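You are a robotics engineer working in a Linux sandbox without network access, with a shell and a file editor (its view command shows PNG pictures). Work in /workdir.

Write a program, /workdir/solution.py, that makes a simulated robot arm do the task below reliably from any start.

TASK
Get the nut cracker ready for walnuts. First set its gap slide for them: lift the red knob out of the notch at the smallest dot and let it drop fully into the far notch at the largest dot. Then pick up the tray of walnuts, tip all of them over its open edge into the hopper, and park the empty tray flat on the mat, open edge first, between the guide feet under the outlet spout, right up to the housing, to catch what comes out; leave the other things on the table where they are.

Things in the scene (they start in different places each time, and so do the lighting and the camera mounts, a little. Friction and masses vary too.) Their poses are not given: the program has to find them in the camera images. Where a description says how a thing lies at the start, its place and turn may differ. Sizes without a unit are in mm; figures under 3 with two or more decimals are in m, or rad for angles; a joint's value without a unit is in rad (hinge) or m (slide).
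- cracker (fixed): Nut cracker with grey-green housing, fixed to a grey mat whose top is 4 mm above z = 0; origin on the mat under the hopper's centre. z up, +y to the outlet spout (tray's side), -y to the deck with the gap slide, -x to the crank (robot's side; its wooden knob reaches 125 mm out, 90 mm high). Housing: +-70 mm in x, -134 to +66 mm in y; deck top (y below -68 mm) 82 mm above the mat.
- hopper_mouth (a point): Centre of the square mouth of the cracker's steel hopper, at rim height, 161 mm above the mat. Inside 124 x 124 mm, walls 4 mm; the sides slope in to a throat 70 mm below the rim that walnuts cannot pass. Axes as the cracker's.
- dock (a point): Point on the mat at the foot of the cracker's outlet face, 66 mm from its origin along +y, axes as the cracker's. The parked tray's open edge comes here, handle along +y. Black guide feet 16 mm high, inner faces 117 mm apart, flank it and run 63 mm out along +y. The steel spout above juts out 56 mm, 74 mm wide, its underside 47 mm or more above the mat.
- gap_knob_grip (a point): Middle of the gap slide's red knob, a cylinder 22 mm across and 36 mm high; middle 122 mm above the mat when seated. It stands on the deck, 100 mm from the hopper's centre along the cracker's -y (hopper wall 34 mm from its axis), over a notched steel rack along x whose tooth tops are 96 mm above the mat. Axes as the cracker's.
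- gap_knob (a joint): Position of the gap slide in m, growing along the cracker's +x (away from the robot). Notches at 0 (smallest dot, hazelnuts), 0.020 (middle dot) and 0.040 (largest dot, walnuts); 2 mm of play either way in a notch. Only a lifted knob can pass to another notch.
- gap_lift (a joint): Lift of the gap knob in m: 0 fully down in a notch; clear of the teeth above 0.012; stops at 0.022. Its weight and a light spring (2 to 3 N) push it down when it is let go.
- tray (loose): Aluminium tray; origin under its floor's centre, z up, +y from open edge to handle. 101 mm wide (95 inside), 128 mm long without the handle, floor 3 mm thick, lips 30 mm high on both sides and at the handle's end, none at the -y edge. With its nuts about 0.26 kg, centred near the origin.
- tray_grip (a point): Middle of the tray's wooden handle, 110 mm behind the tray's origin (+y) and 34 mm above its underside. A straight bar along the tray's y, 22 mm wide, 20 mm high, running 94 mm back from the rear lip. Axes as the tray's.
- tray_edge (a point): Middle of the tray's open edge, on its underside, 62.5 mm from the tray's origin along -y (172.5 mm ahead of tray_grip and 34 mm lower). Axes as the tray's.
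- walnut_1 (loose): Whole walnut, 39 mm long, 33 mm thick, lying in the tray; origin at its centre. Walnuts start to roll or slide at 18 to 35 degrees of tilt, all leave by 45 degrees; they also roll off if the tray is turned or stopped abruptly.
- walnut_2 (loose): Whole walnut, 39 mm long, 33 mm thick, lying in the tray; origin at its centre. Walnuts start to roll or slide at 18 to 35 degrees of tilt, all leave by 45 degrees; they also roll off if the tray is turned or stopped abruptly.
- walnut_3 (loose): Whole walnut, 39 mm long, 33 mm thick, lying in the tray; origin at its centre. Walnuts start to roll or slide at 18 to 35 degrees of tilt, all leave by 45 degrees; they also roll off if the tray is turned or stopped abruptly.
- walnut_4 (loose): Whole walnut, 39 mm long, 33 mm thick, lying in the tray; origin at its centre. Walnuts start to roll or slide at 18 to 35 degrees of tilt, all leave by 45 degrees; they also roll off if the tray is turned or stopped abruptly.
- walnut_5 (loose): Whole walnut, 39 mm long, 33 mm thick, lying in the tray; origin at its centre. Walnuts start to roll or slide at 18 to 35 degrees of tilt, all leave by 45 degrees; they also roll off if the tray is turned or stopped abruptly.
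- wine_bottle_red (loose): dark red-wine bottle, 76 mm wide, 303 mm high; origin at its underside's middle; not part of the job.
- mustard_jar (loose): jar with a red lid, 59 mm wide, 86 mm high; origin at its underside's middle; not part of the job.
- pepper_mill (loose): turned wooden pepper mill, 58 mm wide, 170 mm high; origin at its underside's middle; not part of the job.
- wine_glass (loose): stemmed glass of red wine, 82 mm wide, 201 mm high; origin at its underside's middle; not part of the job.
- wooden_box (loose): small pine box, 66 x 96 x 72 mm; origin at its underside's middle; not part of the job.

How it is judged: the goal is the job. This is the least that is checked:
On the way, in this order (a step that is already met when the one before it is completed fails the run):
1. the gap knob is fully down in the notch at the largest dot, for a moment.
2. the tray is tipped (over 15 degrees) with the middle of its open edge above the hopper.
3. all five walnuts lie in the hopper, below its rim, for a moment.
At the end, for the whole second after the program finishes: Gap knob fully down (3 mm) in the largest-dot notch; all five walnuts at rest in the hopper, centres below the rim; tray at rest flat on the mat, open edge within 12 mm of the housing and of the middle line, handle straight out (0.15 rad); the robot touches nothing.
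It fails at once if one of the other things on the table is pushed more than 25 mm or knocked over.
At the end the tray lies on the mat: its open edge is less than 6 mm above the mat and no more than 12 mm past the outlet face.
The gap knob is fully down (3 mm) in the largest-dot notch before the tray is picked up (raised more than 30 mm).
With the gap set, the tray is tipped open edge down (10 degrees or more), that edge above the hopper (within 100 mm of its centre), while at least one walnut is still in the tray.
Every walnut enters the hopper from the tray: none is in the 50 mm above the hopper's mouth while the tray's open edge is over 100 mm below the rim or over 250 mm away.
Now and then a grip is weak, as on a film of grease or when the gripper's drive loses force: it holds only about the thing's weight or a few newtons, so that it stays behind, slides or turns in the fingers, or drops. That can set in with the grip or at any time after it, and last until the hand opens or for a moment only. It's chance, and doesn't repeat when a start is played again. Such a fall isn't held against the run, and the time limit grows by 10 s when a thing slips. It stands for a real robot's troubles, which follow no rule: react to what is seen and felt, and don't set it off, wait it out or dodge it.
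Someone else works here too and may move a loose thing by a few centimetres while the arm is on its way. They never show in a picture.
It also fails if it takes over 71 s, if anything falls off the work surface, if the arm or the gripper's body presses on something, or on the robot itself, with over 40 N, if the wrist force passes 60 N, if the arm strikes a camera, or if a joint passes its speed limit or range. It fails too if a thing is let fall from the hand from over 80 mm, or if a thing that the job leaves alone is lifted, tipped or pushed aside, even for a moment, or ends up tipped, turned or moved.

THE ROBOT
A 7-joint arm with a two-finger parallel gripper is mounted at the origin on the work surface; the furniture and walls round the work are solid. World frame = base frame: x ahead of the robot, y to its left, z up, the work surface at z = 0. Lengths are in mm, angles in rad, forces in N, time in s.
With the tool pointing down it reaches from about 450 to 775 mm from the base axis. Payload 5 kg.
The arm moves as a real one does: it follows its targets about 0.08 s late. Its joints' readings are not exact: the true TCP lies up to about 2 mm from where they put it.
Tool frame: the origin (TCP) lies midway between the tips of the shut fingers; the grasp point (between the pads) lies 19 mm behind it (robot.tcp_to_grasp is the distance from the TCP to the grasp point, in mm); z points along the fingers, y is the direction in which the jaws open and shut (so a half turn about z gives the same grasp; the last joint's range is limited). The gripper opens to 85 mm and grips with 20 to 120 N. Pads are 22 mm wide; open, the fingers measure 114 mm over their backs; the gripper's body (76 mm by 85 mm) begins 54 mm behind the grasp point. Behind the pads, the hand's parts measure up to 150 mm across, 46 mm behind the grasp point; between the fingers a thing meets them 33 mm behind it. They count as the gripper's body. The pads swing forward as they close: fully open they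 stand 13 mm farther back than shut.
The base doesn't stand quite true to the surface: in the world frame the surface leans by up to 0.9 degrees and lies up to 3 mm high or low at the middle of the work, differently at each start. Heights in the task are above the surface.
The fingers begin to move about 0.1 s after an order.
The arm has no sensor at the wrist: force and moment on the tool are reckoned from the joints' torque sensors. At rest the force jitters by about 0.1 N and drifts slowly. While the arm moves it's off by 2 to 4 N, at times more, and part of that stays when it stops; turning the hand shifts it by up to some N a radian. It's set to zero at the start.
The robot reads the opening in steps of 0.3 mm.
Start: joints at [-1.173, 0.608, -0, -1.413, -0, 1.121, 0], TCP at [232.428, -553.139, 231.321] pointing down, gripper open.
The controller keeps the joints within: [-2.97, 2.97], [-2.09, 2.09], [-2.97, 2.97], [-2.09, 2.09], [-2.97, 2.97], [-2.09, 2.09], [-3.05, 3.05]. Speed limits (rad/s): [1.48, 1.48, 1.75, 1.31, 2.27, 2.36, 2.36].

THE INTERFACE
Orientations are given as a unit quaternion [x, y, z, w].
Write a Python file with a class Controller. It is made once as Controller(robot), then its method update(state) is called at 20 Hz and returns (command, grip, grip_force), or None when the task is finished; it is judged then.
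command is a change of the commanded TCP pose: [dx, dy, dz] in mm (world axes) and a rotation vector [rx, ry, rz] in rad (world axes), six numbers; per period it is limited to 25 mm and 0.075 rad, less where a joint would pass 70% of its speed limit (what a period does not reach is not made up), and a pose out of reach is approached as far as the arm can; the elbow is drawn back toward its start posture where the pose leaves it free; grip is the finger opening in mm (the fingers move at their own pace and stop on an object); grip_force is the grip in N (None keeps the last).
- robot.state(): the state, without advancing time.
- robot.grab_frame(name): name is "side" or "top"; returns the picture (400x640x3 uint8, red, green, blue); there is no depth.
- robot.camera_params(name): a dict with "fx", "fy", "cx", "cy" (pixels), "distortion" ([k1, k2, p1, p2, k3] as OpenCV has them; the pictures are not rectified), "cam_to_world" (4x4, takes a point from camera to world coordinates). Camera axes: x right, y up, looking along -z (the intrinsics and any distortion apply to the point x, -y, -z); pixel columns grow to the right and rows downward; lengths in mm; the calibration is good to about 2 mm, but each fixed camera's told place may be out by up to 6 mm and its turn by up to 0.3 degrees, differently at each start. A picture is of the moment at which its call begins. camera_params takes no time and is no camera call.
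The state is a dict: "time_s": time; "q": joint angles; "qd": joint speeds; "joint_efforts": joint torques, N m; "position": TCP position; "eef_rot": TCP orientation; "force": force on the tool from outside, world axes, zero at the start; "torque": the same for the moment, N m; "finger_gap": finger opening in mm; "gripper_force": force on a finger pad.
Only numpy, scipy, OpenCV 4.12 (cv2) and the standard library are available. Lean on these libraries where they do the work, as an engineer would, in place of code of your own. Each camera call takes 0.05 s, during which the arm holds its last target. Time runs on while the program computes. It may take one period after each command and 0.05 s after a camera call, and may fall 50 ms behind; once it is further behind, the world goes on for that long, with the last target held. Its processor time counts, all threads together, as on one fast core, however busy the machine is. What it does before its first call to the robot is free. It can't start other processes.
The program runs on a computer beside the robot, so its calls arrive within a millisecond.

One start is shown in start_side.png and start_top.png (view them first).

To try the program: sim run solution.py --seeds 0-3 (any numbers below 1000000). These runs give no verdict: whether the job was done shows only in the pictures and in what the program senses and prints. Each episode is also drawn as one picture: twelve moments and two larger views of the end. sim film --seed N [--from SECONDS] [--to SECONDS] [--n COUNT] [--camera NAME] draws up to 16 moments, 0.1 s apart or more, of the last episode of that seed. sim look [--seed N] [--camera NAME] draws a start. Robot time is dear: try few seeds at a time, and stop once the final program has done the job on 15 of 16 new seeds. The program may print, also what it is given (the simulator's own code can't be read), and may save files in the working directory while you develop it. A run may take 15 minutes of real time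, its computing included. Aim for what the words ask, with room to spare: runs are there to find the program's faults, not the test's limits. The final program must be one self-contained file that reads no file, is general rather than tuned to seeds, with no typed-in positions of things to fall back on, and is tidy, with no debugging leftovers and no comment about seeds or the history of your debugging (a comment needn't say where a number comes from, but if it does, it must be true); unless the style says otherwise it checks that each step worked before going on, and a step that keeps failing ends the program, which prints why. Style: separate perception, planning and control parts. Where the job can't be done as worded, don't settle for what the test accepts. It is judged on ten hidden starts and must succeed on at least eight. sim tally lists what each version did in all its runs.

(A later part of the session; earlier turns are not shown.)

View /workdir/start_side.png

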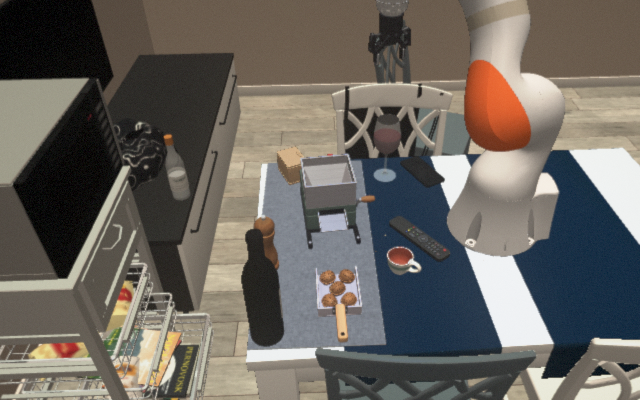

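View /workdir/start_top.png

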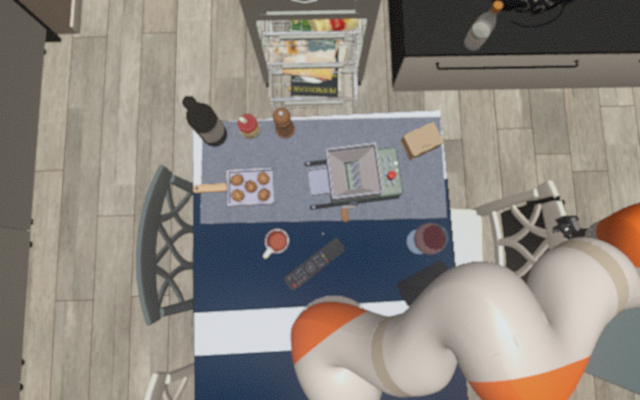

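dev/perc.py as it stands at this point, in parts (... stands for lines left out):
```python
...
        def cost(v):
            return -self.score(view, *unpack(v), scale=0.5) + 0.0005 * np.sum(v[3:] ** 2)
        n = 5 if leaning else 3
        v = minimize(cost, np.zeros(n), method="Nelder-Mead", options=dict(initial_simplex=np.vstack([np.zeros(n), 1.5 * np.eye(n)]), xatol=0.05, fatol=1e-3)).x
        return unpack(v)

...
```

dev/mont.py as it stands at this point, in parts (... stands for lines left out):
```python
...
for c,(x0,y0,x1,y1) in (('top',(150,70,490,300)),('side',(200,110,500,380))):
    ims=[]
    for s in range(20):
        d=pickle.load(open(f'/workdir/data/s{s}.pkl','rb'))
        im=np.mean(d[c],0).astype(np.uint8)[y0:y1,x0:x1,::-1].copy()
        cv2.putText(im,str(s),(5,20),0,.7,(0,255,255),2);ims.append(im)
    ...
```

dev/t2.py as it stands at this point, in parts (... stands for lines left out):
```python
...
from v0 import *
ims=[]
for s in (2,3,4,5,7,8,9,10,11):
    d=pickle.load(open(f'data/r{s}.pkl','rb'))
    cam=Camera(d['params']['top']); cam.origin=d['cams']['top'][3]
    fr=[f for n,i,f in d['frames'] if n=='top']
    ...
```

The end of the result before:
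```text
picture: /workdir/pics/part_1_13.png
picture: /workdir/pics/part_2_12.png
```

View /workdir/pics/part_1_13.png

View /workdir/pics/part_2_12.png

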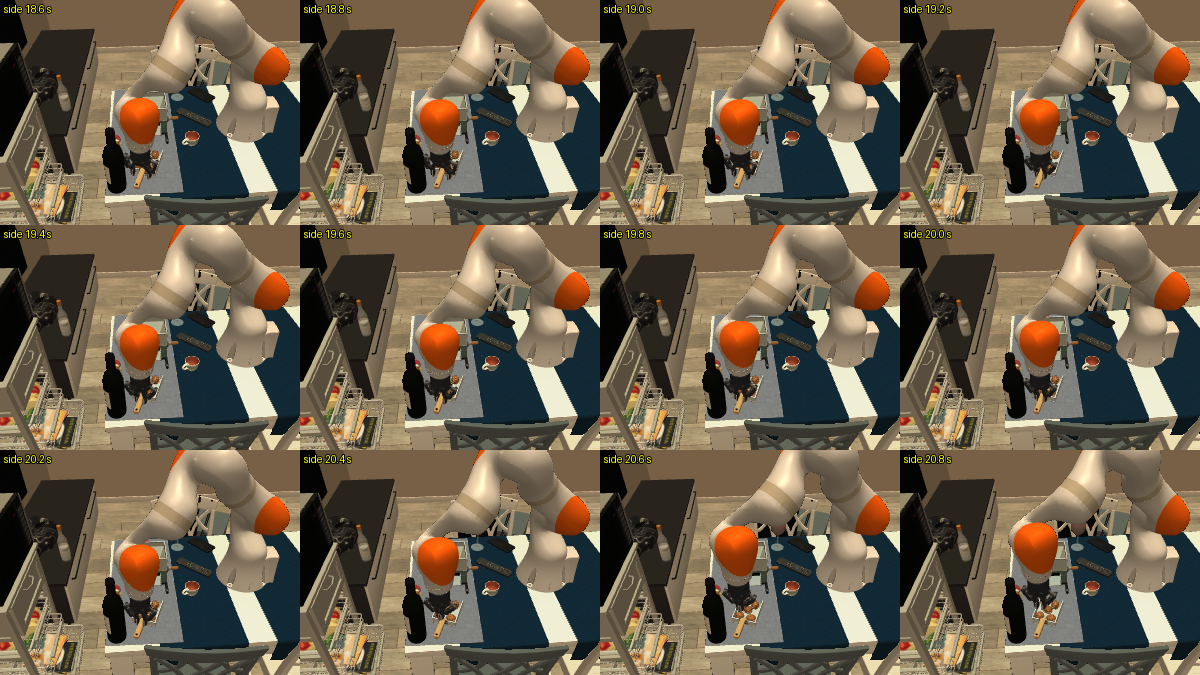

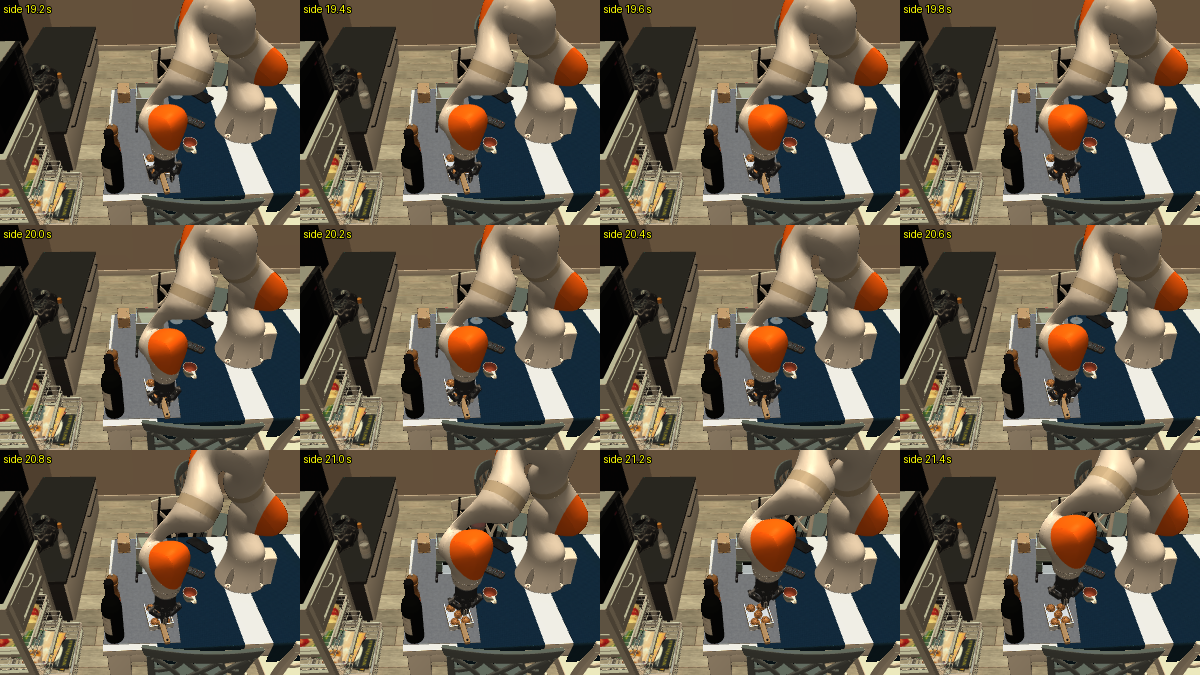

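```bash
cd /workdir; cat > solution.py <<'E'
"""Set the nut cracker's gap, tip the walnuts into its hopper and park the tray under its spout.

Perception fits patterns of colour contrasts to the pictures. The cameras' told places are too
rough for the job, so the hand feels where the cracker is and the cameras are corrected by that.
Planning turns what was seen into hand poses. Control runs the steps, written as generators that
yield one command per period.

Lengths are in mm. A thing's pose is (x, y, z, yaw). A hand pose is (x, y, z, yaw, pitch): at
yaw 0 the jaws move along x, and a positive pitch leans the wrist toward -y.
"""
import cv2
import numpy as np
from scipy.optimize import minimize
from scipy.spatial.transform import Rotation

# ------------------------------------------------------------------------------------ geometry

UP = np.array([0.0, 0.0, 1.0])
MAT_Z = 4.0

# In the cracker's frame.
HALF_WIDTH = 66.0                       # hopper's outside; also the outlet face's y
RIM_Z = 161.0
FEET_END_Y = 129.0
KNOB_Y, KNOB_TOP, KNOB_RADIUS = -100.0, 140.0, 11.0
NOTCHES = np.array([-20.0, 0.0, 20.0])  # x, from the smallest dot to the largest
NOTCH_PLAY = 2.0

# In the tray's frame.
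TRAY_EDGE = np.array([0.0, -62.5, 0.0])
HANDLE_MIDDLE = np.array([0.0, 110.0, 34.0])
HOLD_POINT = np.array([0.0, 94.0, 34.0])  # close to the tray, where its weight twists the grip less

WALNUTS, WALNUT_RADIUS, WALNUT_AREA = 5, 17.0, np.pi * 19.5 * 16.5
PAD_HALF_WIDTH = 11.0


class Failure(Exception):
    """The job cannot go on."""


class Mishap(Exception):
    """A step went wrong in a way that another try may put right."""


def turn(yaw, pitch=0.0):
    return Rotation.from_euler("xz", [pitch, yaw])


def place(pose, points):
    """World positions of a thing's points; broadcasts over poses and points."""
    pose, p = np.asarray(pose, float), np.asarray(points, float)
    c, s = np.cos(pose[..., 3]), np.sin(pose[..., 3])
    return np.stack([pose[..., 0] + c * p[..., 0] - s * p[..., 1],
                     pose[..., 1] + s * p[..., 0] + c * p[..., 1],
                     pose[..., 2] + p[..., 2]], -1)


def relative(pose, points):
    """World points in a thing's frame."""
    return (points - pose[:3]) @ turn(pose[3]).as_matrix()


def grid(*axes):
    return np.stack(np.meshgrid(*axes), -1).reshape(-1, len(axes))


def span(reach, step):
    return np.linspace(-reach, reach, 1 + round(2 * reach / step))


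def poses_through(local, places, yaws):
    """The poses that put a thing's point `local` at each of the places, at each of the yaws."""
    poses = np.c_[np.repeat(places, len(yaws), 0), np.tile(yaws, len(places))]
    poses[:, :3] = place(poses, -np.asarray(local, float))
    return poses


def poses_around(pose, pivot, xs, ys, yaws):
    """A pose shifted along its own axes and turned about one of its points."""
    return poses_through(pivot, place(pose, pivot + grid(xs, ys, [0])), pose[3] + yaws)


class Cracker:
    """The cracker's frame. `lean` is the sideways shift per mm of height."""

    def __init__(self, pose, lean):
        self.pose, self.lean, self.yaw = np.array(pose, float), lean, pose[3]
        self.x, self.y, _ = turn(self.yaw).as_matrix().T

    def at(self, x, y, z):
        return place(self.pose, (x, y, z)) + np.append(self.lean * z, 0)

    def shift(self, offset):
        self.pose[:3] += offset


# ---------------------------------------------------------------------------------- perception

LIGHT, WOOD, GREEN, RED = range(4)


class Camera:
    """Pinhole model for the undistorted pictures."""

    def __init__(self, params):
        self.K = np.array([[params["fx"], 0, params["cx"]], [0, params["fy"], params["cy"]], [0, 0, 1]])
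        self.distortion = np.asarray(params["distortion"], float)
        to_world = np.asarray(params["cam_to_world"], float)
        self.R = to_world[:3, :3] * [1, -1, -1]
        self.origin = to_world[:3, 3].copy()

    def project(self, points):
        p = (points - self.origin) @ (self.R @ self.K.T)
        return p[..., :2] / p[..., 2:]

    def on_plane(self, pixels, z):
        rays = np.c_[pixels, np.ones(len(pixels))] @ (self.R @ np.linalg.inv(self.K)).T
        return self.origin + rays * (z - self.origin[2]) / rays[:, 2:]


class View:
    """One camera's picture, as four colour channels whose contrasts hardly depend on the light."""
    ZOOM = 2

    def __init__(self, name, camera, frames):
        self.name, self.camera = name, camera
        self.rgb = cv2.undistort(np.mean(frames, 0, dtype=np.float32), camera.K, camera.distortion)
        r, g, b = cv2.split(cv2.GaussianBlur(self.rgb, (0, 0), 0.6))
        grey = (r + g + b) / 3 + 30
        channels = cv2.merge([np.log(grey), ((r + g) / 2 - b) / grey, (2 * g - r - b) / grey, (r - g) / grey])
        self.channels = cv2.resize(channels, None, fx=self.ZOOM, fy=self.ZOOM, interpolation=cv2.INTER_CUBIC)

    def at(self, points):
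        """The channels at world points: (..., n, 3) -> (..., n, 4)."""
        pixels = (self.camera.project(points) + 0.5) * self.ZOOM - 0.5
        pixels = pixels.reshape(-1, points.shape[-2], 2).astype(np.float32)
        return cv2.remap(self.channels, pixels, None, cv2.INTER_LINEAR).reshape(points.shape[:-1] + (4,))

    def brown(self, points):
        """Whether the colour at world points is like a walnut's."""
        seen = self.at(points)
        return (seen[..., WOOD] + seen[..., RED] > 0.42).astype(np.uint8)

    def red_spots(self):
        """Pixel centres of the red patches of about the knob's size."""
        r, g, b = cv2.split(self.rgb)
        mask = (r > 90) & (r > 1.8 * g) & (r > 1.8 * b)
        _, _, stats, centres = cv2.connectedComponentsWithStats(mask.astype(np.uint8))
        area = stats[:, cv2.CC_STAT_AREA]
        return centres[(area > 20) & (area < 130)]

    def wooden_pixels(self):
        """A sample of the pixels inside narrow, wood-coloured patches."""
        r, g, b = cv2.split(self.rgb)
        wood = cv2.morphologyEx((r + g) / 2 - b, cv2.MORPH_TOPHAT, np.ones((19, 19), np.uint8))
        mask = cv2.erode((wood > 25).astype(np.uint8), np.ones((3, 3), np.uint8))
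        return 2 * np.argwhere(mask[::2, ::2])[:, ::-1]


# A probe is (point where a channel is high, point where it is low, channel).

def step(a, b, fall, channel, spacing=8.0):
    """Probes along the line a-b, across which the channel falls in the direction `fall`."""
    line = np.linspace(a, b, 1 + round(np.linalg.norm(np.subtract(b, a)) / spacing))
    return [(p - fall, p + fall, channel) for p in line]


def stripe(a, b, across, channel, sign=1):
    """Probes along the line a-b, where the channel is higher (sign -1: lower) than on both sides."""
    half = np.array(across) / 2
    return step(a + half, b + half, sign * half, channel) + step(a - half, b - half, -sign * half, channel)


def arc(centre, radius, degrees, channel, sign=1, reach=3.0):
    """Probes on a level circle, inside which the channel is higher (sign -1: lower)."""
    radials = [np.array([np.cos(a), np.sin(a), 0]) for a in np.radians(degrees)]
    return [(centre + (radius - sign * reach) * u, centre + (radius + sign * reach) * u, channel) for u in radials]


def spot(centre, sign=1):
    """Probes round a small bright (sign -1: dark) dot."""
    return arc(centre, 3.0, range(0, 360, 45), LIGHT, sign)


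def mirrored(probes):
    return probes + [(high * [-1, 1, 1], low * [-1, 1, 1], channel) for high, low, channel in probes]


class Pattern:
    """A thing's looks. It scores 1 where every probe finds its contrast and about 0 on clutter."""

    def __init__(self, probes):
        high, low, self.channels = map(np.array, zip(*probes))
        self.points = np.vstack([high, low])

    def match(self, view, points, saturation=0.15):
        """The score with the pattern's points at the given world positions."""
        seen, n = view.at(points), len(self.channels)
        contrast = (seen[..., :n, :] - seen[..., n:, :])[..., np.arange(n), self.channels]
        return np.tanh(contrast / saturation).mean(-1)

    def scores(self, view, poses):
        batches = np.array_split(poses, 1 + len(poses) // 2000)
        return np.concatenate([self.match(view, place(batch[:, None], self.points)) for batch in batches])

    def best(self, view, poses):
        scores = self.scores(view, poses)
        return poses[scores.argmax()], scores.max()

    def refine(self, view, pose, leaning=False):
        """The best pose close by and, if asked for, the lean that goes with it."""
        def unpack(v):
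            return pose + [v[0], v[1], 0, v[2] / 100], v[3:] / 150 if leaning else np.zeros(2)

        def cost(v):
            trial, lean = unpack(v)
            points = place(trial, self.points)
            points[:, :2] += self.points[:, 2:] * lean
            return 0.0005 * np.sum(v[3:] ** 2) - self.match(view, points, saturation=0.5)

        n = 5 if leaning else 3
        options = dict(initial_simplex=np.vstack([np.zeros(n), 1.5 * np.eye(n)]), xatol=0.05, fatol=1e-3)
        return unpack(minimize(cost, np.zeros(n), method="Nelder-Mead", options=options).x)


RIM = (mirrored(stripe((64, -56, RIM_Z), (64, 56, RIM_Z), (5, 0, 0), LIGHT))
       + stripe((-56, 64, RIM_Z), (56, 64, RIM_Z), (0, 5, 0), LIGHT)
       + stripe((-56, -64, RIM_Z), (56, -64, RIM_Z), (0, 5, 0), LIGHT))
FEET = mirrored(step((70, 84, 8), (70, 124, 8), (-3, 0, 0), LIGHT)
                + step((58.5, 84, 8), (58.5, 124, 8), (3, 0, 0), LIGHT) + spot((64.3, 117, 17)))
DECK = (step((67, -124, 82), (67, -84, 82), (3, 0, 0), GREEN, 4)
        + step((-60, -131, 82), (60, -131, 82), (0, -3, 0), GREEN)
        + step((-67, -124, 82), (-67, -76, 82), (-3, 0, 0), LIGHT) + spot((20, -125, 82)))
CRACKER = {"top": Pattern(RIM + FEET + DECK), "side": Pattern(RIM + FEET)}

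BAR = mirrored(step((11, 72, 36), (11, 150, 36), (4, 0, 0), WOOD, 5)) + spot((0, 148, 44), -1)
LIPS = mirrored(stripe((49, -56, 30), (49, 56, 30), (5, 0, 0), LIGHT)
                + stripe((20, 64, 30), (44, 64, 30), (0, 5, 0), LIGHT))
HANDLE = Pattern(BAR)
TRAY = {"top": Pattern(BAR + LIPS + step((-6, 157, 44), (6, 157, 44), (0, 4, 0), WOOD, 4)
                       + step((-40, -62.5, 3), (40, -62.5, 3), (0, -3, 0), LIGHT)),
        "side": Pattern(BAR + LIPS + step((-6, 157, 24), (6, 157, 24), (0, 4, 0), WOOD, 4))}

# Tall things as the top camera sees them, +y pointing away from it, and their (radius, height)s.
NEAR_SIDE, ALL_ROUND = range(180, 361, 15), range(0, 360, 30)
BOTTLE = Pattern(arc((0, 0, 4), 38, NEAR_SIDE, LIGHT, -1, 4)
                 + mirrored(step((38, 0, 20), (38, 0, 180), (-4, 0, 0), LIGHT, 40)))
MILL = Pattern(arc((0, 0, 6), 29, NEAR_SIDE, RED, 1, 4) + arc((0, 0, 145), 22, range(0, 181, 30), RED, 1, 4)
               + spot((0, 0, 166)))
JAR = Pattern(arc((0, 0, 84), 27, ALL_ROUND, RED, 1, 4) + arc((0, 0, 6), 25, NEAR_SIDE[3:-3], WOOD, 1, 5))
TALL_THINGS = [(BOTTLE, [(38, 230), (16, 303)]), (MILL, [(29, 170)]), (JAR, [(30, 86)])]


class Eyes:
    def __init__(self, robot):
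        self.robot = robot
        self.cameras = {name: Camera(robot.camera_params(name)) for name in ("top", "side")}
        self.sightings = {}

    def look(self, name, frames=1):
        return View(name, self.cameras[name], [self.robot.grab_frame(name) for _ in range(frames)])

    def find_cracker(self, top, side):
        knobs = top.camera.on_plane(top.red_spots(), MAT_Z + KNOB_TOP - 4)
        if not len(knobs):
            raise Failure("the red knob is not in sight")
        pose, _ = CRACKER["top"].best(top, poses_through((NOTCHES[0], KNOB_Y, KNOB_TOP - 4), knobs, span(1, 0.02)))
        for view, shifts, yaws in ((top, span(6, 2), span(0.06, 0.02)), (side, span(33, 2.5), span(0.02, 0.02))):
            pattern = CRACKER[view.name]
            pose, score = pattern.best(view, poses_around(pose, np.zeros(3), shifts, shifts, yaws))
            if score < 0.3:
                raise Failure(f"the cracker is not recognised in the {view.name} picture")
            self.sightings[view.name] = Cracker(*pattern.refine(view, pose, leaning=True))
        a, b = self.sightings["top"], self.sightings["side"]
        return Cracker(a.pose + (b.pose - a.pose) * [0.5, 0.2, 0, 0.5], (a.lean + b.lean) / 2)

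    def calibrate(self, cracker):
        """Shift each camera so that it sees the dock where the hand felt it to be."""
        for name, seen in self.sightings.items():
            self.cameras[name].origin += cracker.at(0, HALF_WIDTH, 30) - seen.at(0, HALF_WIDTH, 30)


def find_tray(view, near=None):
    """The pose of the tray lying flat (within 120 mm of the pose `near`, if given), or None."""
    places = view.camera.on_plane(view.wooden_pixels(), MAT_Z + HANDLE_MIDDLE[2])
    if near is None:
        places = places[(places[:, 0] > 250) & (np.hypot(places[:, 0], places[:, 1]) < 800)]
    else:
        places = places[np.linalg.norm(places - place(near, HANDLE_MIDDLE), axis=1) < 120]
    if not len(places):
        return None
    poses = poses_through(HANDLE_MIDDLE, places, span(1.6, 0.1))
    scores = HANDLE.scores(view, poses)
    pattern, fits = TRAY[view.name], []
    for _ in range(5):
        pose = poses[scores.argmax()]
        fits.append(pattern.best(view, poses_around(pose, HANDLE_MIDDLE, span(3, 1.5), span(15, 2.5), span(0.1, 0.02))))
        scores[np.linalg.norm(poses[:, :2] - pose[:2], axis=1) < 15] = -1
    pose, score = max(fits, key=lambda fit: fit[1])
    return pattern.refine(view, pose)[0] if score > 0.35 else None


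def tray_match(side, pattern, origin, yaw, pivot, pitches, shifts):
    """The best score of a level tray at `origin` that is pitched about a point and shifted."""
    pitched = np.array([turn(0, pitch).apply(pattern.points - pivot) + pivot for pitch in pitches])
    return pattern.match(side, place(np.append(origin, yaw), pitched[:, None] + shifts[:, None])).max()


def tray_came_along(before, after, tray, lift):
    """Whether the tray rose with the hand, rather than staying behind or resting on its edge."""
    pattern = TRAY["side"]
    tray, _ = pattern.best(before, poses_around(tray, HOLD_POINT, span(4, 1), span(3, 1), span(0.04, 0.01)))
    shifts = grid(span(2, 1), span(1, 1), [0])
    risen = tray_match(after, pattern, tray[:3] + lift * UP, tray[3], HOLD_POINT, (0, 0.015, 0.03), shifts)
    grounded = tray_match(after, pattern, tray[:3], tray[3], TRAY_EDGE, np.linspace(0, lift / 150, 9), shifts)
    return risen > grounded


def tray_sits_right(side, hold_point, yaw, pitch):
    """Whether the carried tray's handle is seen where the hand holds it, not swung or gone."""
    origin = hold_point - turn(yaw).apply(HOLD_POINT)
    shifts = grid(span(6, 2), span(10, 2), [0])
    held = tray_match(side, HANDLE, origin, yaw, HOLD_POINT, [pitch], shifts)
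    swung = tray_match(side, HANDLE, origin, yaw, HOLD_POINT, pitch + np.arange(0.3, 1.5, 0.1), shifts)
    return held > max(0.25, swung - 0.05)


def find_tall_things(top, cracker):
    """Upright cylinders (x, y, radius, top) for the tall things on the tray's side."""
    def facing_away(places):
        away = places - top.camera.origin
        return np.c_[places, np.arctan2(-away[:, 0], away[:, 1])]

    area = facing_away(place(cracker.pose, grid(span(300, 6), 280 + span(300, 6), [0])))
    cylinders = []
    for pattern, parts in TALL_THINGS:
        pose, _ = pattern.best(top, area)
        pose, score = pattern.best(top, facing_away(pose[:3] + grid(span(6, 1.5), span(6, 1.5), [0])))
        if score > 0.4:
            cylinders += [(pose[0], pose[1], radius, MAT_Z + height) for radius, height in parts]
    return cylinders


def walnuts_in_hopper(top, cracker):
    """How many walnuts' worth of brown the hopper shows; overlaps make this a little low."""
    return top.brown(place(cracker.pose, grid(span(58, 1), span(58, 1), [125]).reshape(117, 117, 3))).sum() / WALNUT_AREA


def hopper_has_all(top, cracker):
    return walnuts_in_hopper(top, cracker) > WALNUTS - 0.9


def knob_x(top, cracker):
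    """The seated knob's x in the cracker's frame, or None if it is not in sight."""
    spots = relative(cracker.pose, top.camera.on_plane(top.red_spots(), MAT_Z + KNOB_TOP - 4))
    spots = spots[(abs(spots[:, 0]) < 40) & (abs(spots[:, 1] - KNOB_Y) < 15)]
    return spots[0, 0] if len(spots) else None


def find_walnuts(top, tray, first_top, first_tray, cracker):
    """World positions of the walnuts outside the hopper. What was brown at the start is ignored."""
    pitch = 2.0
    xs, ys = span(260, pitch), 150 + span(350, pitch)
    points = place(cracker.pose, grid(xs, ys, [WALNUT_RADIUS]).reshape(len(ys), len(xs), 3))

    def within(pose, half_width, y_from, y_to, z=WALNUT_RADIUS):
        raised = top.camera.on_plane(top.camera.project(points.reshape(-1, 3)), MAT_Z + z)
        p = relative(pose, raised).reshape(points.shape)
        return (abs(p[..., 0]) < half_width) & (p[..., 1] > y_from) & (p[..., 1] < y_to)

    scenery = cv2.dilate(first_top.brown(points), np.ones((3, 3), np.uint8)).astype(bool)
    scenery &= ~within(first_tray, 60, -70, 175)
    ignored = scenery | within(cracker.pose, 70, -134, HALF_WIDTH, RIM_Z) | within(tray, 15, 62, 162, 38)
    mask = top.brown(points) & ~ignored
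    _, labels, stats, _ = cv2.connectedComponentsWithStats(mask)
    mask = (mask & (stats[labels, cv2.CC_STAT_AREA] * pitch ** 2 < 6 * WALNUT_AREA)).astype(np.float32)
    radius = round(WALNUT_RADIUS / pitch)
    disc = cv2.getStructuringElement(cv2.MORPH_ELLIPSE, (2 * radius + 3,) * 2).astype(np.float32)
    walnuts = []
    while len(walnuts) < WALNUTS:
        _, cover, _, (col, row) = cv2.minMaxLoc(cv2.GaussianBlur(cv2.filter2D(mask, -1, disc), (0, 0), 1.5))
        if cover * pitch ** 2 < 0.5 * WALNUT_AREA:
            break
        walnuts.append(points[row, col])
        cv2.circle(mask, (col, row), radius + 1, 0, -1)
    return walnuts


# ------------------------------------------------------------------------------------ planning

TRAVEL_Z = 225.0                              # fingertips pass over the hopper, mill and glass
LOOKOUT = np.array([400, -335, 280, 0, 0.0])  # the arm is out of the top camera's way
STANDOFF_Y = FEET_END_Y + 11                  # the tray's edge clears the spout and the feet
CARRY_PITCH, POUR_PITCH = -0.12, 0.91

# Spheres (along the jaws, behind the fingertips, radius) round the half-open hand and the wrist.
HAND_SPHERES = np.array([(side * y, h, r) for side in (-1, 1) for y, h, r in
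                         ((31, 10, 10), (35, 38, 14), (50, 68, 20), (40, 95, 22))]
                        + [(0, 118, 45), (0, 155, 45), (0, 195, 52), (0, 240, 60), (0, 299, 72)], float)


def hand_pose(position, yaw, pitch=0.0):
    return np.r_[position, yaw, pitch]


def shifted(hand, offset):
    return hand + np.r_[offset, 0, 0]


def at_height(hand, z):
    return np.r_[hand[:2], z, hand[3:]]


def clearance(hand, cylinders):
    """The least room between upright cylinders and a hand that comes straight down to a pose."""
    if not len(cylinders):
        return np.inf
    across, behind, radius = HAND_SPHERES.T
    centres = hand[:3] + turn(*hand[3:]).apply(np.c_[across, np.zeros_like(across), behind])
    c = np.array(cylinders)[:, None]
    beside = np.linalg.norm(centres[:, :2] - c[..., :2], axis=-1) - c[..., 2]
    above = np.maximum(centres[:, 2] - c[..., 3], 0)
    return (np.hypot(np.maximum(beside, 0), above) - radius).min()


class Hold:
    """How the hand holds the tray: across its handle, the wrist leaning toward the open edge."""
    TIP_DEPTH = 17.0

    def __init__(self, lean):
        self.lean = lean
        self.tip = turn(0, lean).apply(-self.TIP_DEPTH * UP)

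    def hand(self, edge, yaw, pitch=0.0):
        """The hand pose that puts the middle of the tray's open edge at `edge`."""
        return hand_pose(edge + turn(yaw, pitch).apply(HOLD_POINT + self.tip - TRAY_EDGE), yaw, pitch + self.lean)

    def hand_on(self, tray):
        return self.hand(place(tray, TRAY_EDGE), tray[3])

    def point(self, hand, local):
        """Where a point of the held tray is."""
        return hand[:3] + turn(hand[3], hand[4] - self.lean).apply(local - HOLD_POINT - self.tip)


def plan_hold(tray, cracker, tall_things):
    """The most upright hold that leaves room to the tall things, at the tray and at the dock."""
    def room(hold):
        hands = hold.hand_on(tray), hold.hand(cracker.at(0, STANDOFF_Y, 0), cracker.yaw)
        return min(25, *(clearance(hand, tall_things) for hand in hands))

    hold = max((Hold(lean) for lean in (0, 0.12, 0.24)), key=room)
    if room(hold) < -10:
        raise Failure("the other things leave no room for the hand at the tray's handle")
    return hold


def in_tray(tray, point):
    x, y, _ = relative(tray, point)
    return abs(x) < 48 and abs(y) < 64


def plan_walnut_grasp(strays, tray, cracker, tall_things):
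    """The index of the spilt walnut with the most room round it, and the hand pose to take it."""
    def posts(pose, xs, ys, radius, height):
        return [(x, y, radius, MAT_Z + height) for x, y, _ in place(pose, grid(xs, ys, [0]))]

    fixed = (tall_things + posts(cracker.pose, span(50, 25), np.arange(-114, 50, 23), 22, RIM_Z)
             + posts(cracker.pose, span(22, 22), [80, 107], 17, 70)
             + posts(cracker.pose, [-64, 64], np.arange(75, 126, 10), 7, 16)
             + posts(cracker.pose, [-85, -110], span(30, 15), 15, 100)
             + posts(tray, [-49, 49], span(60, 12), 1, 30) + posts(tray, span(48, 12), [64], 1, 30)
             + posts(tray, [0], np.arange(75, 150, 12), 10, 44))
    options = []
    for i, walnut in enumerate(strays):
        others = [(x, y, 12, MAT_Z + 33) for j, (x, y, _) in enumerate(strays) if j != i]
        if 420 < np.hypot(*walnut[:2]) < 775:
            for yaw in np.arange(-1.9, 1.2, 0.15):
                hand = hand_pose((*walnut[:2], MAT_Z + 8), yaw)
                options.append((min(clearance(hand, fixed + others), 12) - abs(yaw - tray[3]) / 10, i, hand))
    if not options or max(option[0] for option in options) < -1:
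        raise Failure("a spilt walnut lies where the hand cannot take it")
    return max(options, key=lambda option: option[0])[1:]


def plan_walnut_drop(tray, loaded):
    """A place in the tray, away from the walnuts already there and from the open edge."""
    spots = place(tray, grid([-24, 0, 24], [40, 20, 0, -20], [WALNUT_RADIUS]))
    return max(spots, key=lambda spot: min([38, *(np.linalg.norm(spot - walnut) for walnut in loaded)]))


def is_parked(tray, cracker):
    x, y, _ = relative(cracker.pose, place(tray, TRAY_EDGE))
    return abs(x) < 8 and abs(y - HALF_WIDTH) < 8 and abs(tray[3] - cracker.yaw) < 0.1


# ------------------------------------------------------------------------------------- control

PERIOD = 0.05
TOOL_DOWN = Rotation.from_matrix([[0, 1, 0], [1, 0, 0], [0, 0, -1]])


def ease(u):
    u = np.clip(u, 0, 1)
    return u * u * (3 - 2 * u)


class Arm:
    """Motion and finger primitives. `pose` is the commanded hand pose."""
    SPEED, ACCELERATION, TURN_SPEED, TURN_ACCELERATION = 380.0, 1200.0, 1.2, 4.0
    BUMP_FORCE = 30.0
    STIFFNESS = 18.0  # N/mm, sideways

    def __init__(self, state):
        self.state = state
        self.sent = self.measured()
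        self.pose = hand_pose(state["position"], (self.sent[1] * TOOL_DOWN.inv()).as_euler("xyz")[2])
        self.opening, self.grip_force = 85.0, 20.0
        self.held_width = None

    def measured(self):
        return self.state["position"].copy(), Rotation.from_quat(self.state["eef_rot"])

    def send(self, pose):
        """One period toward `pose`, watching what is held."""
        position, rotation = pose[:3], turn(*pose[3:]) * TOOL_DOWN
        change = np.r_[position - self.sent[0], (rotation * self.sent[1].inv()).as_rotvec()]
        self.pose, self.sent = pose, (position, rotation)
        yield change, self.opening, self.grip_force
        if self.held_width and (self.state["finger_gap"] < self.held_width - 6
                                or self.state["gripper_force"] < 0.4 * self.grip_force):
            self.held_width = None
            raise Mishap("the grip gave way")

    def wait(self, seconds):
        for _ in range(round(seconds / PERIOD)):
            yield from self.send(self.pose)

    def settle(self):
        """Come to rest in free space and make up what the joint speed limits cut off."""
        yield from self.wait(0.2)
        position, rotation = self.measured()
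        if np.linalg.norm(position - self.sent[0]) > 1.5 or (rotation * self.sent[1].inv()).magnitude() > 0.006:
            for _ in range(3):
                yield from self.wait(0.1)
                self.sent = self.measured()
                yield from self.wait(0.2)
            if np.linalg.norm(self.state["position"] - self.sent[0]) > 4:
                raise Failure("the arm cannot reach its target")

    def follow(self, path, seconds):
        """Follow path(u) for u from 0 to 1."""
        for u in np.linspace(0, 1, 1 + max(2, round(seconds / PERIOD)))[1:]:
            yield from self.send(path(u))
            if np.linalg.norm(self.state["force"]) > self.BUMP_FORCE:
                yield from self.send(hand_pose(self.state["position"], *self.pose[3:]))
                yield from self.wait(0.2)
                raise Mishap("the hand bumped into something")

    def move(self, *poses, speed=SPEED):
        """Go through the poses in straight legs with rounded corners."""
        start = self.pose
        legs = np.diff([start, *poses], axis=0)
        length, angle = np.linalg.norm(legs[:, :3], axis=1), np.linalg.norm(legs[:, 3:], axis=1)
        times = np.max([1.5 * length / speed, np.sqrt(6 * length / self.ACCELERATION), 1.5 * angle / self.TURN_SPEED,
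                        np.sqrt(6 * angle / self.TURN_ACCELERATION), np.full(len(legs), PERIOD)], axis=0)
        begins = np.r_[0, np.cumsum(times[:-1] - 0.35 * np.minimum(times[:-1], times[1:]))]
        total = begins[-1] + times[-1]
        yield from self.follow(lambda u: start + ease((u * total - begins) / times) @ legs, total)

    def travel(self, pose):
        """Go to a pose by way of the travel height."""
        yield from self.move(at_height(self.pose, max(self.pose[2], TRAVEL_Z)),
                             at_height(pose, max(pose[2], TRAVEL_Z)), pose)

    def touch(self, direction, distance, speed, force=6.0):
        """Advance until something resists. Returns the TCP's position at contact, or None."""
        yield from self.wait(0.15)
        start, rest = self.pose, self.state["force"].copy()
        periods = max(1, int(np.ceil(distance / speed / PERIOD)))
        for i in range(1, periods + 3):
            yield from self.send(shifted(start, direction * distance * min(i / periods, 1)))
            load = (rest - self.state["force"]) @ direction
            if load > force:
                reached = (self.state["position"] - start[:3]) @ direction - load / self.STIFFNESS
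                yield from self.send(shifted(start, direction * (reached - 0.3)))
                yield from self.wait(0.1)
                return start[:3] + direction * reached
        return None

    def fingers(self, opening, force=20.0):
        """Move the fingers and wait until they stop."""
        self.opening, self.grip_force, self.held_width = opening, force, None
        yield from self.wait(0.2)
        for _ in range(20):
            before = self.state["finger_gap"]
            yield from self.wait(PERIOD)
            if abs(self.state["finger_gap"] - before) < 0.5:
                return

    def grasp(self, thinnest, thickest, force):
        """Close on a thing and keep watch over it from then on."""
        yield from self.fingers(0.0, force)
        if not thinnest < self.state["finger_gap"] < thickest:
            raise Mishap("the fingers did not close on the thing")
        self.held_width = self.state["finger_gap"]


class Controller:
    TRIES = 4
    KNOB_TIP_Z = 111.0
    HANDLE_OPENING = 50.0

    def __init__(self, robot):
        self.eyes = Eyes(robot)
        self.arm = Arm(robot.state())
        self.cracker = self.tray = self.hold = self.first_top = self.first_tray = None
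        self.tall_things = []
        self.poured = False
        self.steps = self.job()

    def update(self, state):
        self.arm.state = state
        try:
            return next(self.steps, None)
        except (Failure, Mishap) as reason:
            print(f"Stopped: {reason}.")
            return None

    def job(self):
        self.first_top = self.eyes.look("top", 2)
        self.cracker = self.eyes.find_cracker(self.first_top, self.eyes.look("side", 2))
        yield from self.feel_cracker()
        self.eyes.calibrate(self.cracker)
        self.tray = self.first_tray = find_tray(self.first_top)
        if self.tray is None:
            raise Failure("the tray is not in sight")
        yield from self.set_gap()
        self.tall_things = find_tall_things(self.eyes.look("top"), self.cracker)
        for _ in range(self.TRIES):
            yield from self.retry("picking up the tray", self.pick_tray)
            try:
                yield from self.leave_dock()
                if not self.poured:
                    yield from self.pour()
                yield from self.park()
                yield from self.inspect()
                print("Done: the gap is set, the walnuts are in the hopper and the tray is parked.")
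                return
            except Mishap as mishap:
                print(f"With the tray: {mishap}.")
            yield from self.put_down()
            yield from self.take_stock()
        raise Failure("pouring and parking keeps failing")

    def retry(self, name, attempt):
        for _ in range(self.TRIES):
            try:
                return (yield from attempt())
            except Mishap as mishap:
                print(f"While {name}: {mishap}.")
        raise Failure(f"{name} keeps failing")

    # The cracker and its gap slide

    def at_knob(self, x, y=KNOB_Y, z=KNOB_TIP_Z):
        return hand_pose(self.cracker.at(x, y, z), self.cracker.yaw)

    def feel_knob(self, sign, distance):
        """Push the knob along the rack with one pad; returns the x of the notch that stops it."""
        cracker = self.cracker
        contact = yield from self.arm.touch(sign * cracker.x, distance, 20)
        if contact is None:
            raise Failure("the knob is not felt in a notch")
        slack = self.arm.state["finger_gap"] / 2 - KNOB_RADIUS + NOTCH_PLAY
        return (contact - cracker.at(0, KNOB_Y, self.KNOB_TIP_Z)) @ cracker.x - sign * slack

    def feel_cracker(self):
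        """Correct the cracker's place by touching the hopper's wall and the seated knob."""
        arm, cracker = self.arm, self.cracker
        arm.opening = 60.0
        above = self.at_knob(NOTCHES[0], KNOB_Y - 5, RIM_Z - 23)
        yield from arm.move(at_height(arm.pose, LOOKOUT[2]), at_height(above, TRAVEL_Z + 25))
        yield from arm.settle()
        yield from arm.move(above)
        contact = yield from arm.touch(cracker.y, 50, 20)
        if contact is None:
            raise Failure("the hopper's wall is not where it was seen")
        cracker.shift(((contact - cracker.at(0, -HALF_WIDTH, RIM_Z)) @ cracker.y + PAD_HALF_WIDTH) * cracker.y)
        yield from arm.move(self.at_knob(NOTCHES[0], z=RIM_Z - 23), self.at_knob(NOTCHES[0]))
        notch = yield from self.feel_knob(1, 40)
        cracker.shift((notch - NOTCHES[0]) * cracker.x)

    def set_gap(self):
        """Lift the knob, slide it and let it drop, until it is felt to sit in the far notch."""
        arm, notch = self.arm, NOTCHES[0]
        for _ in range(self.TRIES):
            yield from arm.move(self.at_knob(notch))
            yield from arm.fingers(0.0, 30.0)
            yield from arm.move(shifted(arm.pose, 17 * UP), speed=60)
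            yield from arm.touch(self.cracker.x, NOTCHES[-1] - notch, 28, force=8)
            yield from arm.fingers(32.0)
            yield from arm.move(shifted(arm.pose, -17 * UP))
            felt = yield from self.feel_knob(-1, 35)
            notch = NOTCHES[abs(NOTCHES - felt).argmin()]
            if abs(felt - NOTCHES[-1]) < 3:
                yield from arm.move(self.at_knob(notch))
                return
            print("While setting the gap: the knob dropped short of the far notch.")
        raise Failure("the knob does not reach the far notch")

    # The tray

    def edge_at(self, y, z, pitch=0.0):
        """The hand pose that holds the tray's open edge on the cracker's middle line."""
        return self.hold.hand(self.cracker.at(0, y, z), self.cracker.yaw, pitch)

    def edge(self):
        """The held tray's open edge in the cracker's frame."""
        return relative(self.cracker.pose, self.hold.point(self.arm.pose, TRAY_EDGE))

    def pick_tray(self):
        """Find the tray afresh on the way to it, grip its handle and see that it comes along."""
        arm, eyes = self.arm, self.eyes
        arm.opening = self.HANDLE_OPENING
        yield from arm.travel(at_height(plan_hold(self.tray, self.cracker, self.tall_things).hand_on(self.tray), TRAVEL_Z))
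        yield from arm.settle()
        tray = find_tray(eyes.look("side"), self.tray)
        if tray is None:
            yield from self.survey()
            raise Mishap("the tray was not where it had been")
        self.tray, self.hold = tray, plan_hold(tray, self.cracker, self.tall_things)
        grip = self.hold.hand_on(tray)
        yield from arm.travel(shifted(grip, 48 * UP))
        seen = find_tray(eyes.look("side"), tray)
        if seen is not None and np.linalg.norm(place(seen, HOLD_POINT) - place(tray, HOLD_POINT)) > 7:
            self.tray = seen
            raise Mishap("the tray has been moved")
        if (yield from arm.touch(-UP, 48, 70, force=10)) is not None:
            raise Mishap("the fingers landed on something")
        lift = 24 if self.edge()[1] > FEET_END_Y else 14
        try:
            yield from arm.grasp(17, 25, 120.0)
            before = eyes.look("side")
            yield from arm.move(shifted(grip, lift * UP))
            yield from arm.wait(0.1)
            if not tray_came_along(before, eyes.look("side"), tray, lift):
                raise Mishap("the tray slipped in the fingers")
        except Mishap:
            yield from self.put_down()
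            raise

    def leave_dock(self):
        """Draw the tray out along its handle if its edge is under the spout."""
        y = self.edge()[1]
        if y < FEET_END_Y - 4:
            back = turn(self.arm.pose[3]).apply([0, STANDOFF_Y - y, 0])
            yield from self.arm.move(shifted(self.arm.pose, back), speed=120)

    def check_hold(self):
        hand = hand_pose(self.arm.state["position"], *self.arm.pose[3:])
        if not tray_sits_right(self.eyes.look("side"), self.hold.point(hand, HOLD_POINT), hand[3], hand[4] - self.hold.lean):
            raise Mishap("the tray slipped in the fingers")

    def pour(self):
        """Carry the tray, tipped back a little, to the hopper and tip it about its open edge."""
        arm, y, z = self.arm, 36.0, RIM_Z + 27
        edge = self.hold.point(arm.pose, TRAY_EDGE)
        raised = self.hold.hand(np.append(edge[:2], MAT_Z + z), arm.pose[3], CARRY_PITCH)
        yield from arm.move(raised, self.edge_at(y, z, CARRY_PITCH))
        yield from arm.wait(0.1)
        self.check_hold()
        yield from arm.follow(lambda u: self.edge_at(y, z - 16 * ease(u), CARRY_PITCH + (POUR_PITCH - CARRY_PITCH) * ease(u)), 2.5)
        yield from arm.wait(0.6)
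        yield from arm.move(self.edge_at(90, z + 12, 0.4), self.edge_at(STANDOFF_Y, z))
        yield from arm.settle()
        self.check_hold()
        if not hopper_has_all(self.eyes.look("top"), self.cracker):
            raise Mishap("not all the walnuts are seen in the hopper")
        self.poured = True

    def park(self):
        """Bring the tray in above the feet, feel for the mat and the housing, and let go."""
        arm, cracker = self.arm, self.cracker
        x, y, z = self.edge()
        if z < RIM_Z and (abs(x) > 25 or abs(y - STANDOFF_Y) > 60 or abs(arm.pose[3] - cracker.yaw) > 0.25):
            yield from arm.travel(self.edge_at(STANDOFF_Y, RIM_Z))
        yield from arm.move(self.edge_at(STANDOFF_Y, 24))
        yield from arm.move(self.edge_at(HALF_WIDTH + 18, 24), self.edge_at(HALF_WIDTH + 18, 13), speed=120)
        if (yield from arm.touch(-UP, 24, 12, force=4.5)) is None:
            raise Mishap("the mat is not felt under the tray")
        yield from arm.move(shifted(arm.pose, 3 * UP))
        if (yield from arm.touch(-cracker.y, 34, 18)) is None:
            raise Mishap("the housing is not felt")
        yield from arm.move(shifted(arm.pose, 1.5 * cracker.y - 3 * UP))
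        self.tray = poses_through(TRAY_EDGE, [cracker.at(0, HALF_WIDTH, 0)], [cracker.yaw])[0]
        yield from arm.fingers(self.HANDLE_OPENING)

    def inspect(self):
        """Lift the hand away and look at the result."""
        yield from self.arm.move(at_height(self.arm.pose, TRAVEL_Z + 40))
        yield from self.arm.wait(0.1)
        tray = find_tray(self.eyes.look("side"), self.tray)
        if tray is None or not is_parked(tray, self.cracker):
            raise Mishap("the tray is not seen at the dock")
        x = knob_x(self.eyes.look("top"), self.cracker)
        if x is not None and abs(x - NOTCHES[-1]) > 9:
            raise Failure("the knob is no longer in the far notch")

    # Recovery

    def put_down(self):
        """Lay down the tray, if it is still between the fingers, and open the hand."""
        arm = self.arm
        arm.held_width = None
        if 15 < arm.state["finger_gap"] < 28:
            arm.grip_force = 40.0  # a tray that has swung down can swivel back as it meets the mat
            _, y, z = self.edge()
            if y < STANDOFF_Y and z > RIM_Z:
                yield from arm.move(shifted(arm.pose, 20 * UP), self.edge_at(STANDOFF_Y, z + 20), speed=200)
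            height = arm.pose[2] - self.hold.hand_on(self.tray)[2] - 6
            level = np.r_[arm.pose[:4], self.hold.lean]
            yield from arm.move(level)
            if height > 0:
                yield from arm.touch(-UP, height, 90, force=15)
        yield from arm.fingers(self.HANDLE_OPENING)

    def survey(self):
        """Look at the whole table from above."""
        yield from self.arm.travel(LOOKOUT)
        top = self.eyes.look("top", 2)
        self.tall_things = find_tall_things(top, self.cracker)
        self.tray = find_tray(top)
        if self.tray is None:
            raise Failure("the tray is not seen lying flat on the table")
        return top

    def take_stock(self):
        """After a mishap: find the tray and the walnuts, and put spilt ones back into the tray."""
        for _ in range(self.TRIES):
            top = yield from self.survey()
            walnuts = find_walnuts(top, self.tray, self.first_top, self.first_tray, self.cracker)
            loaded = [w for w in walnuts if in_tray(self.tray, w)]
            strays = [w for w in walnuts if not in_tray(self.tray, w)]
            if hopper_has_all(top, self.cracker):
                self.poured = True
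                return
            if not strays:
                if len(loaded) + walnuts_in_hopper(top, self.cracker) < WALNUTS - 1.6:
                    raise Failure("some walnuts are nowhere in sight")
                self.poured = not loaded
                if self.poured:
                    print("No walnut is seen outside the hopper; one may lie under the others.")
                return
            try:
                while strays:
                    index, hand = plan_walnut_grasp(strays, self.tray, self.cracker, self.tall_things)
                    del strays[index]
                    loaded.append(plan_walnut_drop(self.tray, loaded))
                    yield from self.move_walnut(hand, loaded[-1])
            except Mishap as mishap:
                print(f"While gathering walnuts: {mishap}.")
                yield from self.arm.fingers(self.HANDLE_OPENING)
        raise Failure("gathering the spilt walnuts keeps failing")

    def move_walnut(self, hand, target):
        arm = self.arm
        arm.opening = 52.0
        yield from arm.travel(shifted(hand, 36 * UP))
        if (yield from arm.touch(-UP, 36, 70, force=10)) is not None:
            raise Mishap("the fingers landed on something")
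        yield from arm.grasp(26, 44, 30.0)
        yield from arm.travel(hand_pose((*target[:2], MAT_Z + 36), self.tray[3]))
        yield from arm.fingers(arm.state["finger_gap"] + 10)
E
cat > dev/t3.py <<'E'
import sys,pickle,time; sys.path.insert(0,'.')
from solution import *
np.set_printoptions(precision=3,suppress=True,linewidth=200)
ims=[]
for s in range(20):
    d=pickle.load(open(f'data/s{s}.pkl','rb'))
    class Rb:
        def camera_params(s,n): return d[n+'_p']
        def grab_frame(s,n): return d[n][0]
    t0=time.process_time()
    E=Eyes(Rb()); T=E.look('top');S=E.look('side')
    c=E.find_cracker(T,S); a,b=E.sightings.values(); E.calibrate(c); t=find_tray(T); ts=find_tray(S,t); 
    t1=time.process_time(); tall=find_tall_things(T,c); t2=time.process_time()
    sc=[]
    for (P,_),(x,y,_,_) in zip(TALL_THINGS,tall[1:]):
        o=T.camera.origin; sc.append(P.scores(T,np.array([[x,y,4,np.arctan2(-(x-o[0]),y-o[1])]]))[0])
    cl=[[round(clearance(h,tall)) for h in (Hold(l).hand_on(t),Hold(l).hand(c.at(0,STANDOFF_Y,0),c.yaw))] for l in (0,.24)]
    w=find_walnuts(T,t,T,t,c)
    print(s,(b.pose-a.pose)[[0,1,3]],a.lean*150,b.lean*150,(ts-t)[[0,1,3]],'%.2f %.2f'%(TRAY['top'].scores(T,t[None])[0],TRAY['side'].scores(S,ts[None])[0]),np.array(sc).round(2),cl,len(w),sum(in_tray(t,x) for x in w),'%.1f %.2f'%(knob_x(T,c),walnuts_in_hopper(T,c)),'%.2f %.2f'%(t1-t0,t2-t1))
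    Y,X=np.meshgrid(np.arange(480,-280,-2.),np.arange(720,220,-2.))
    im=cv2.remap(T.rgb,T.camera.project(np.stack([X,Y,0*X+4],-1)).astype(np.float32),None,cv2.INTER_CUBIC)[...,::-1].clip(0,255).astype(np.uint8).copy()
    for x,y,r,h in tall+[(p[0],p[1],17,0) for p in w]: cv2.circle(im,(int((480-y)/2),int((720-x)/2)),int(r/2),(0,255,0))
    cv2.putText(im,str(s),(5,20),0,.7,(0,255,255),2);ims.append(im)
cv2.imwrite('dev/b.png',np.vstack([np.hstack(ims[i:i+5]) for i in range(0,20,5)]))
print('--- logged runs')
for s in range(2,12):
    d=pickle.load(open(f'data/r{s}.pkl','rb'))
    cams={n:Camera(d['params'][n]) for n in ('top','side')}
    for n in cams: cams[n].origin=d['cams'][n][3]
    F={n:[] for n in cams}
    for n,i,f in d['frames']:
        if not F[n] or F[n][-1][0]!=i: F[n].append((i,View(n,cams[n],[f])))
    t=find_tray(F['side'][1][1],find_tray(F['top'][0][1])); t2=find_tray(F['side'][2][1],t); t3=find_tray(F['side'][3][1],t)
    out=[]
    for k,p in ((5,-.12),(7,0)):
        i,V=F['side'][k]; l=d['log'][min(i+1,len(d['log'])-1)]; e=(Rotation.from_quat(l['eef_rot'])*TOOL_DOWN.inv()).as_euler('xyz')
        out.append(bool(tray_sits_right(V,Hold(0).point(hand_pose(l['position'],e[2],e[0]),HOLD_POINT),e[2],e[0])))
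    print(s,(t2-t),None if t3 is None else t3-t,tray_came_along(F['side'][3][1],F['side'][4][1],t,15),out,walnuts_in_hopper(F['top'][7][1],Cracker(*d['cracker'])) if d['cracker'] else '')
E
python3 dev/t3.py
```

View /workdir/dev/b.png

```text
0 [-5.188 11.208  0.009] [ 0.737 -1.405] [0.443 0.24 ] [-2.177 -7.072  0.012] 0.66 0.89 [1.   0.87 0.99] [[98, 38], [80, 49]] 5 5 -21.5 0.00 0.37 0.06
1 [ 3.948 -7.311  0.003] [ 1.704 -0.567] [ 0.863 -1.355] [-0.722 -0.554 -0.004] 0.66 0.90 [1.   0.93 0.99] [[52, 104], [46, 97]] 5 5 -21.5 0.00 0.41 0.06
2 [ 3.59  13.022  0.001] [ 0.238 -1.618] [0.158 1.728] [-2.687 -4.549 -0.008] 0.64 0.89 [1.   0.91 0.99] [[42, 55], [58, 70]] 5 5 -22.5 0.00 0.45 0.07
3 [-0.958  2.899 -0.015] [-1.447 -0.625] [-1.55  -1.677] [-1.195  0.728 -0.016] 0.61 0.88 [1.   0.88 0.98] [[86, 39], [82, 35]] 5 5 -23.4 0.00 0.45 0.07
4 [ 8.632 -4.667  0.016] [ 1.517 -0.656] [ 0.804 -0.91 ] [-2.363 -0.779  0.003] 0.66 0.77 [1.   0.92 1.  ] [[51, 53], [57, 66]] 5 5 -22.1 0.00 0.40 0.06
Traceback (most recent call last):
  File "/workdir/dev/t3.py", line 19, in <module>
    print(s,(b.pose-a.pose)[[0,1,3]],a.lean*150,b.lean*150,(ts-t)[[0,1,3]],'%.2f %.2f'%(TRAY['top'].scores(T,t[None])[0],TRAY['side'].scores(S,ts[None])[0]),np.array(sc).round(2),cl,len(w),sum(in_tray(t,x) for x in w),'%.1f %.2f'%(knob_x(T,c),walnuts_in_hopper(T,c)),'%.2f %.2f'%(t1-t0,t2-t1))
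                                                            ~~^~
TypeError: unsupported operand type(s) for -: 'NoneType' and 'float'
```

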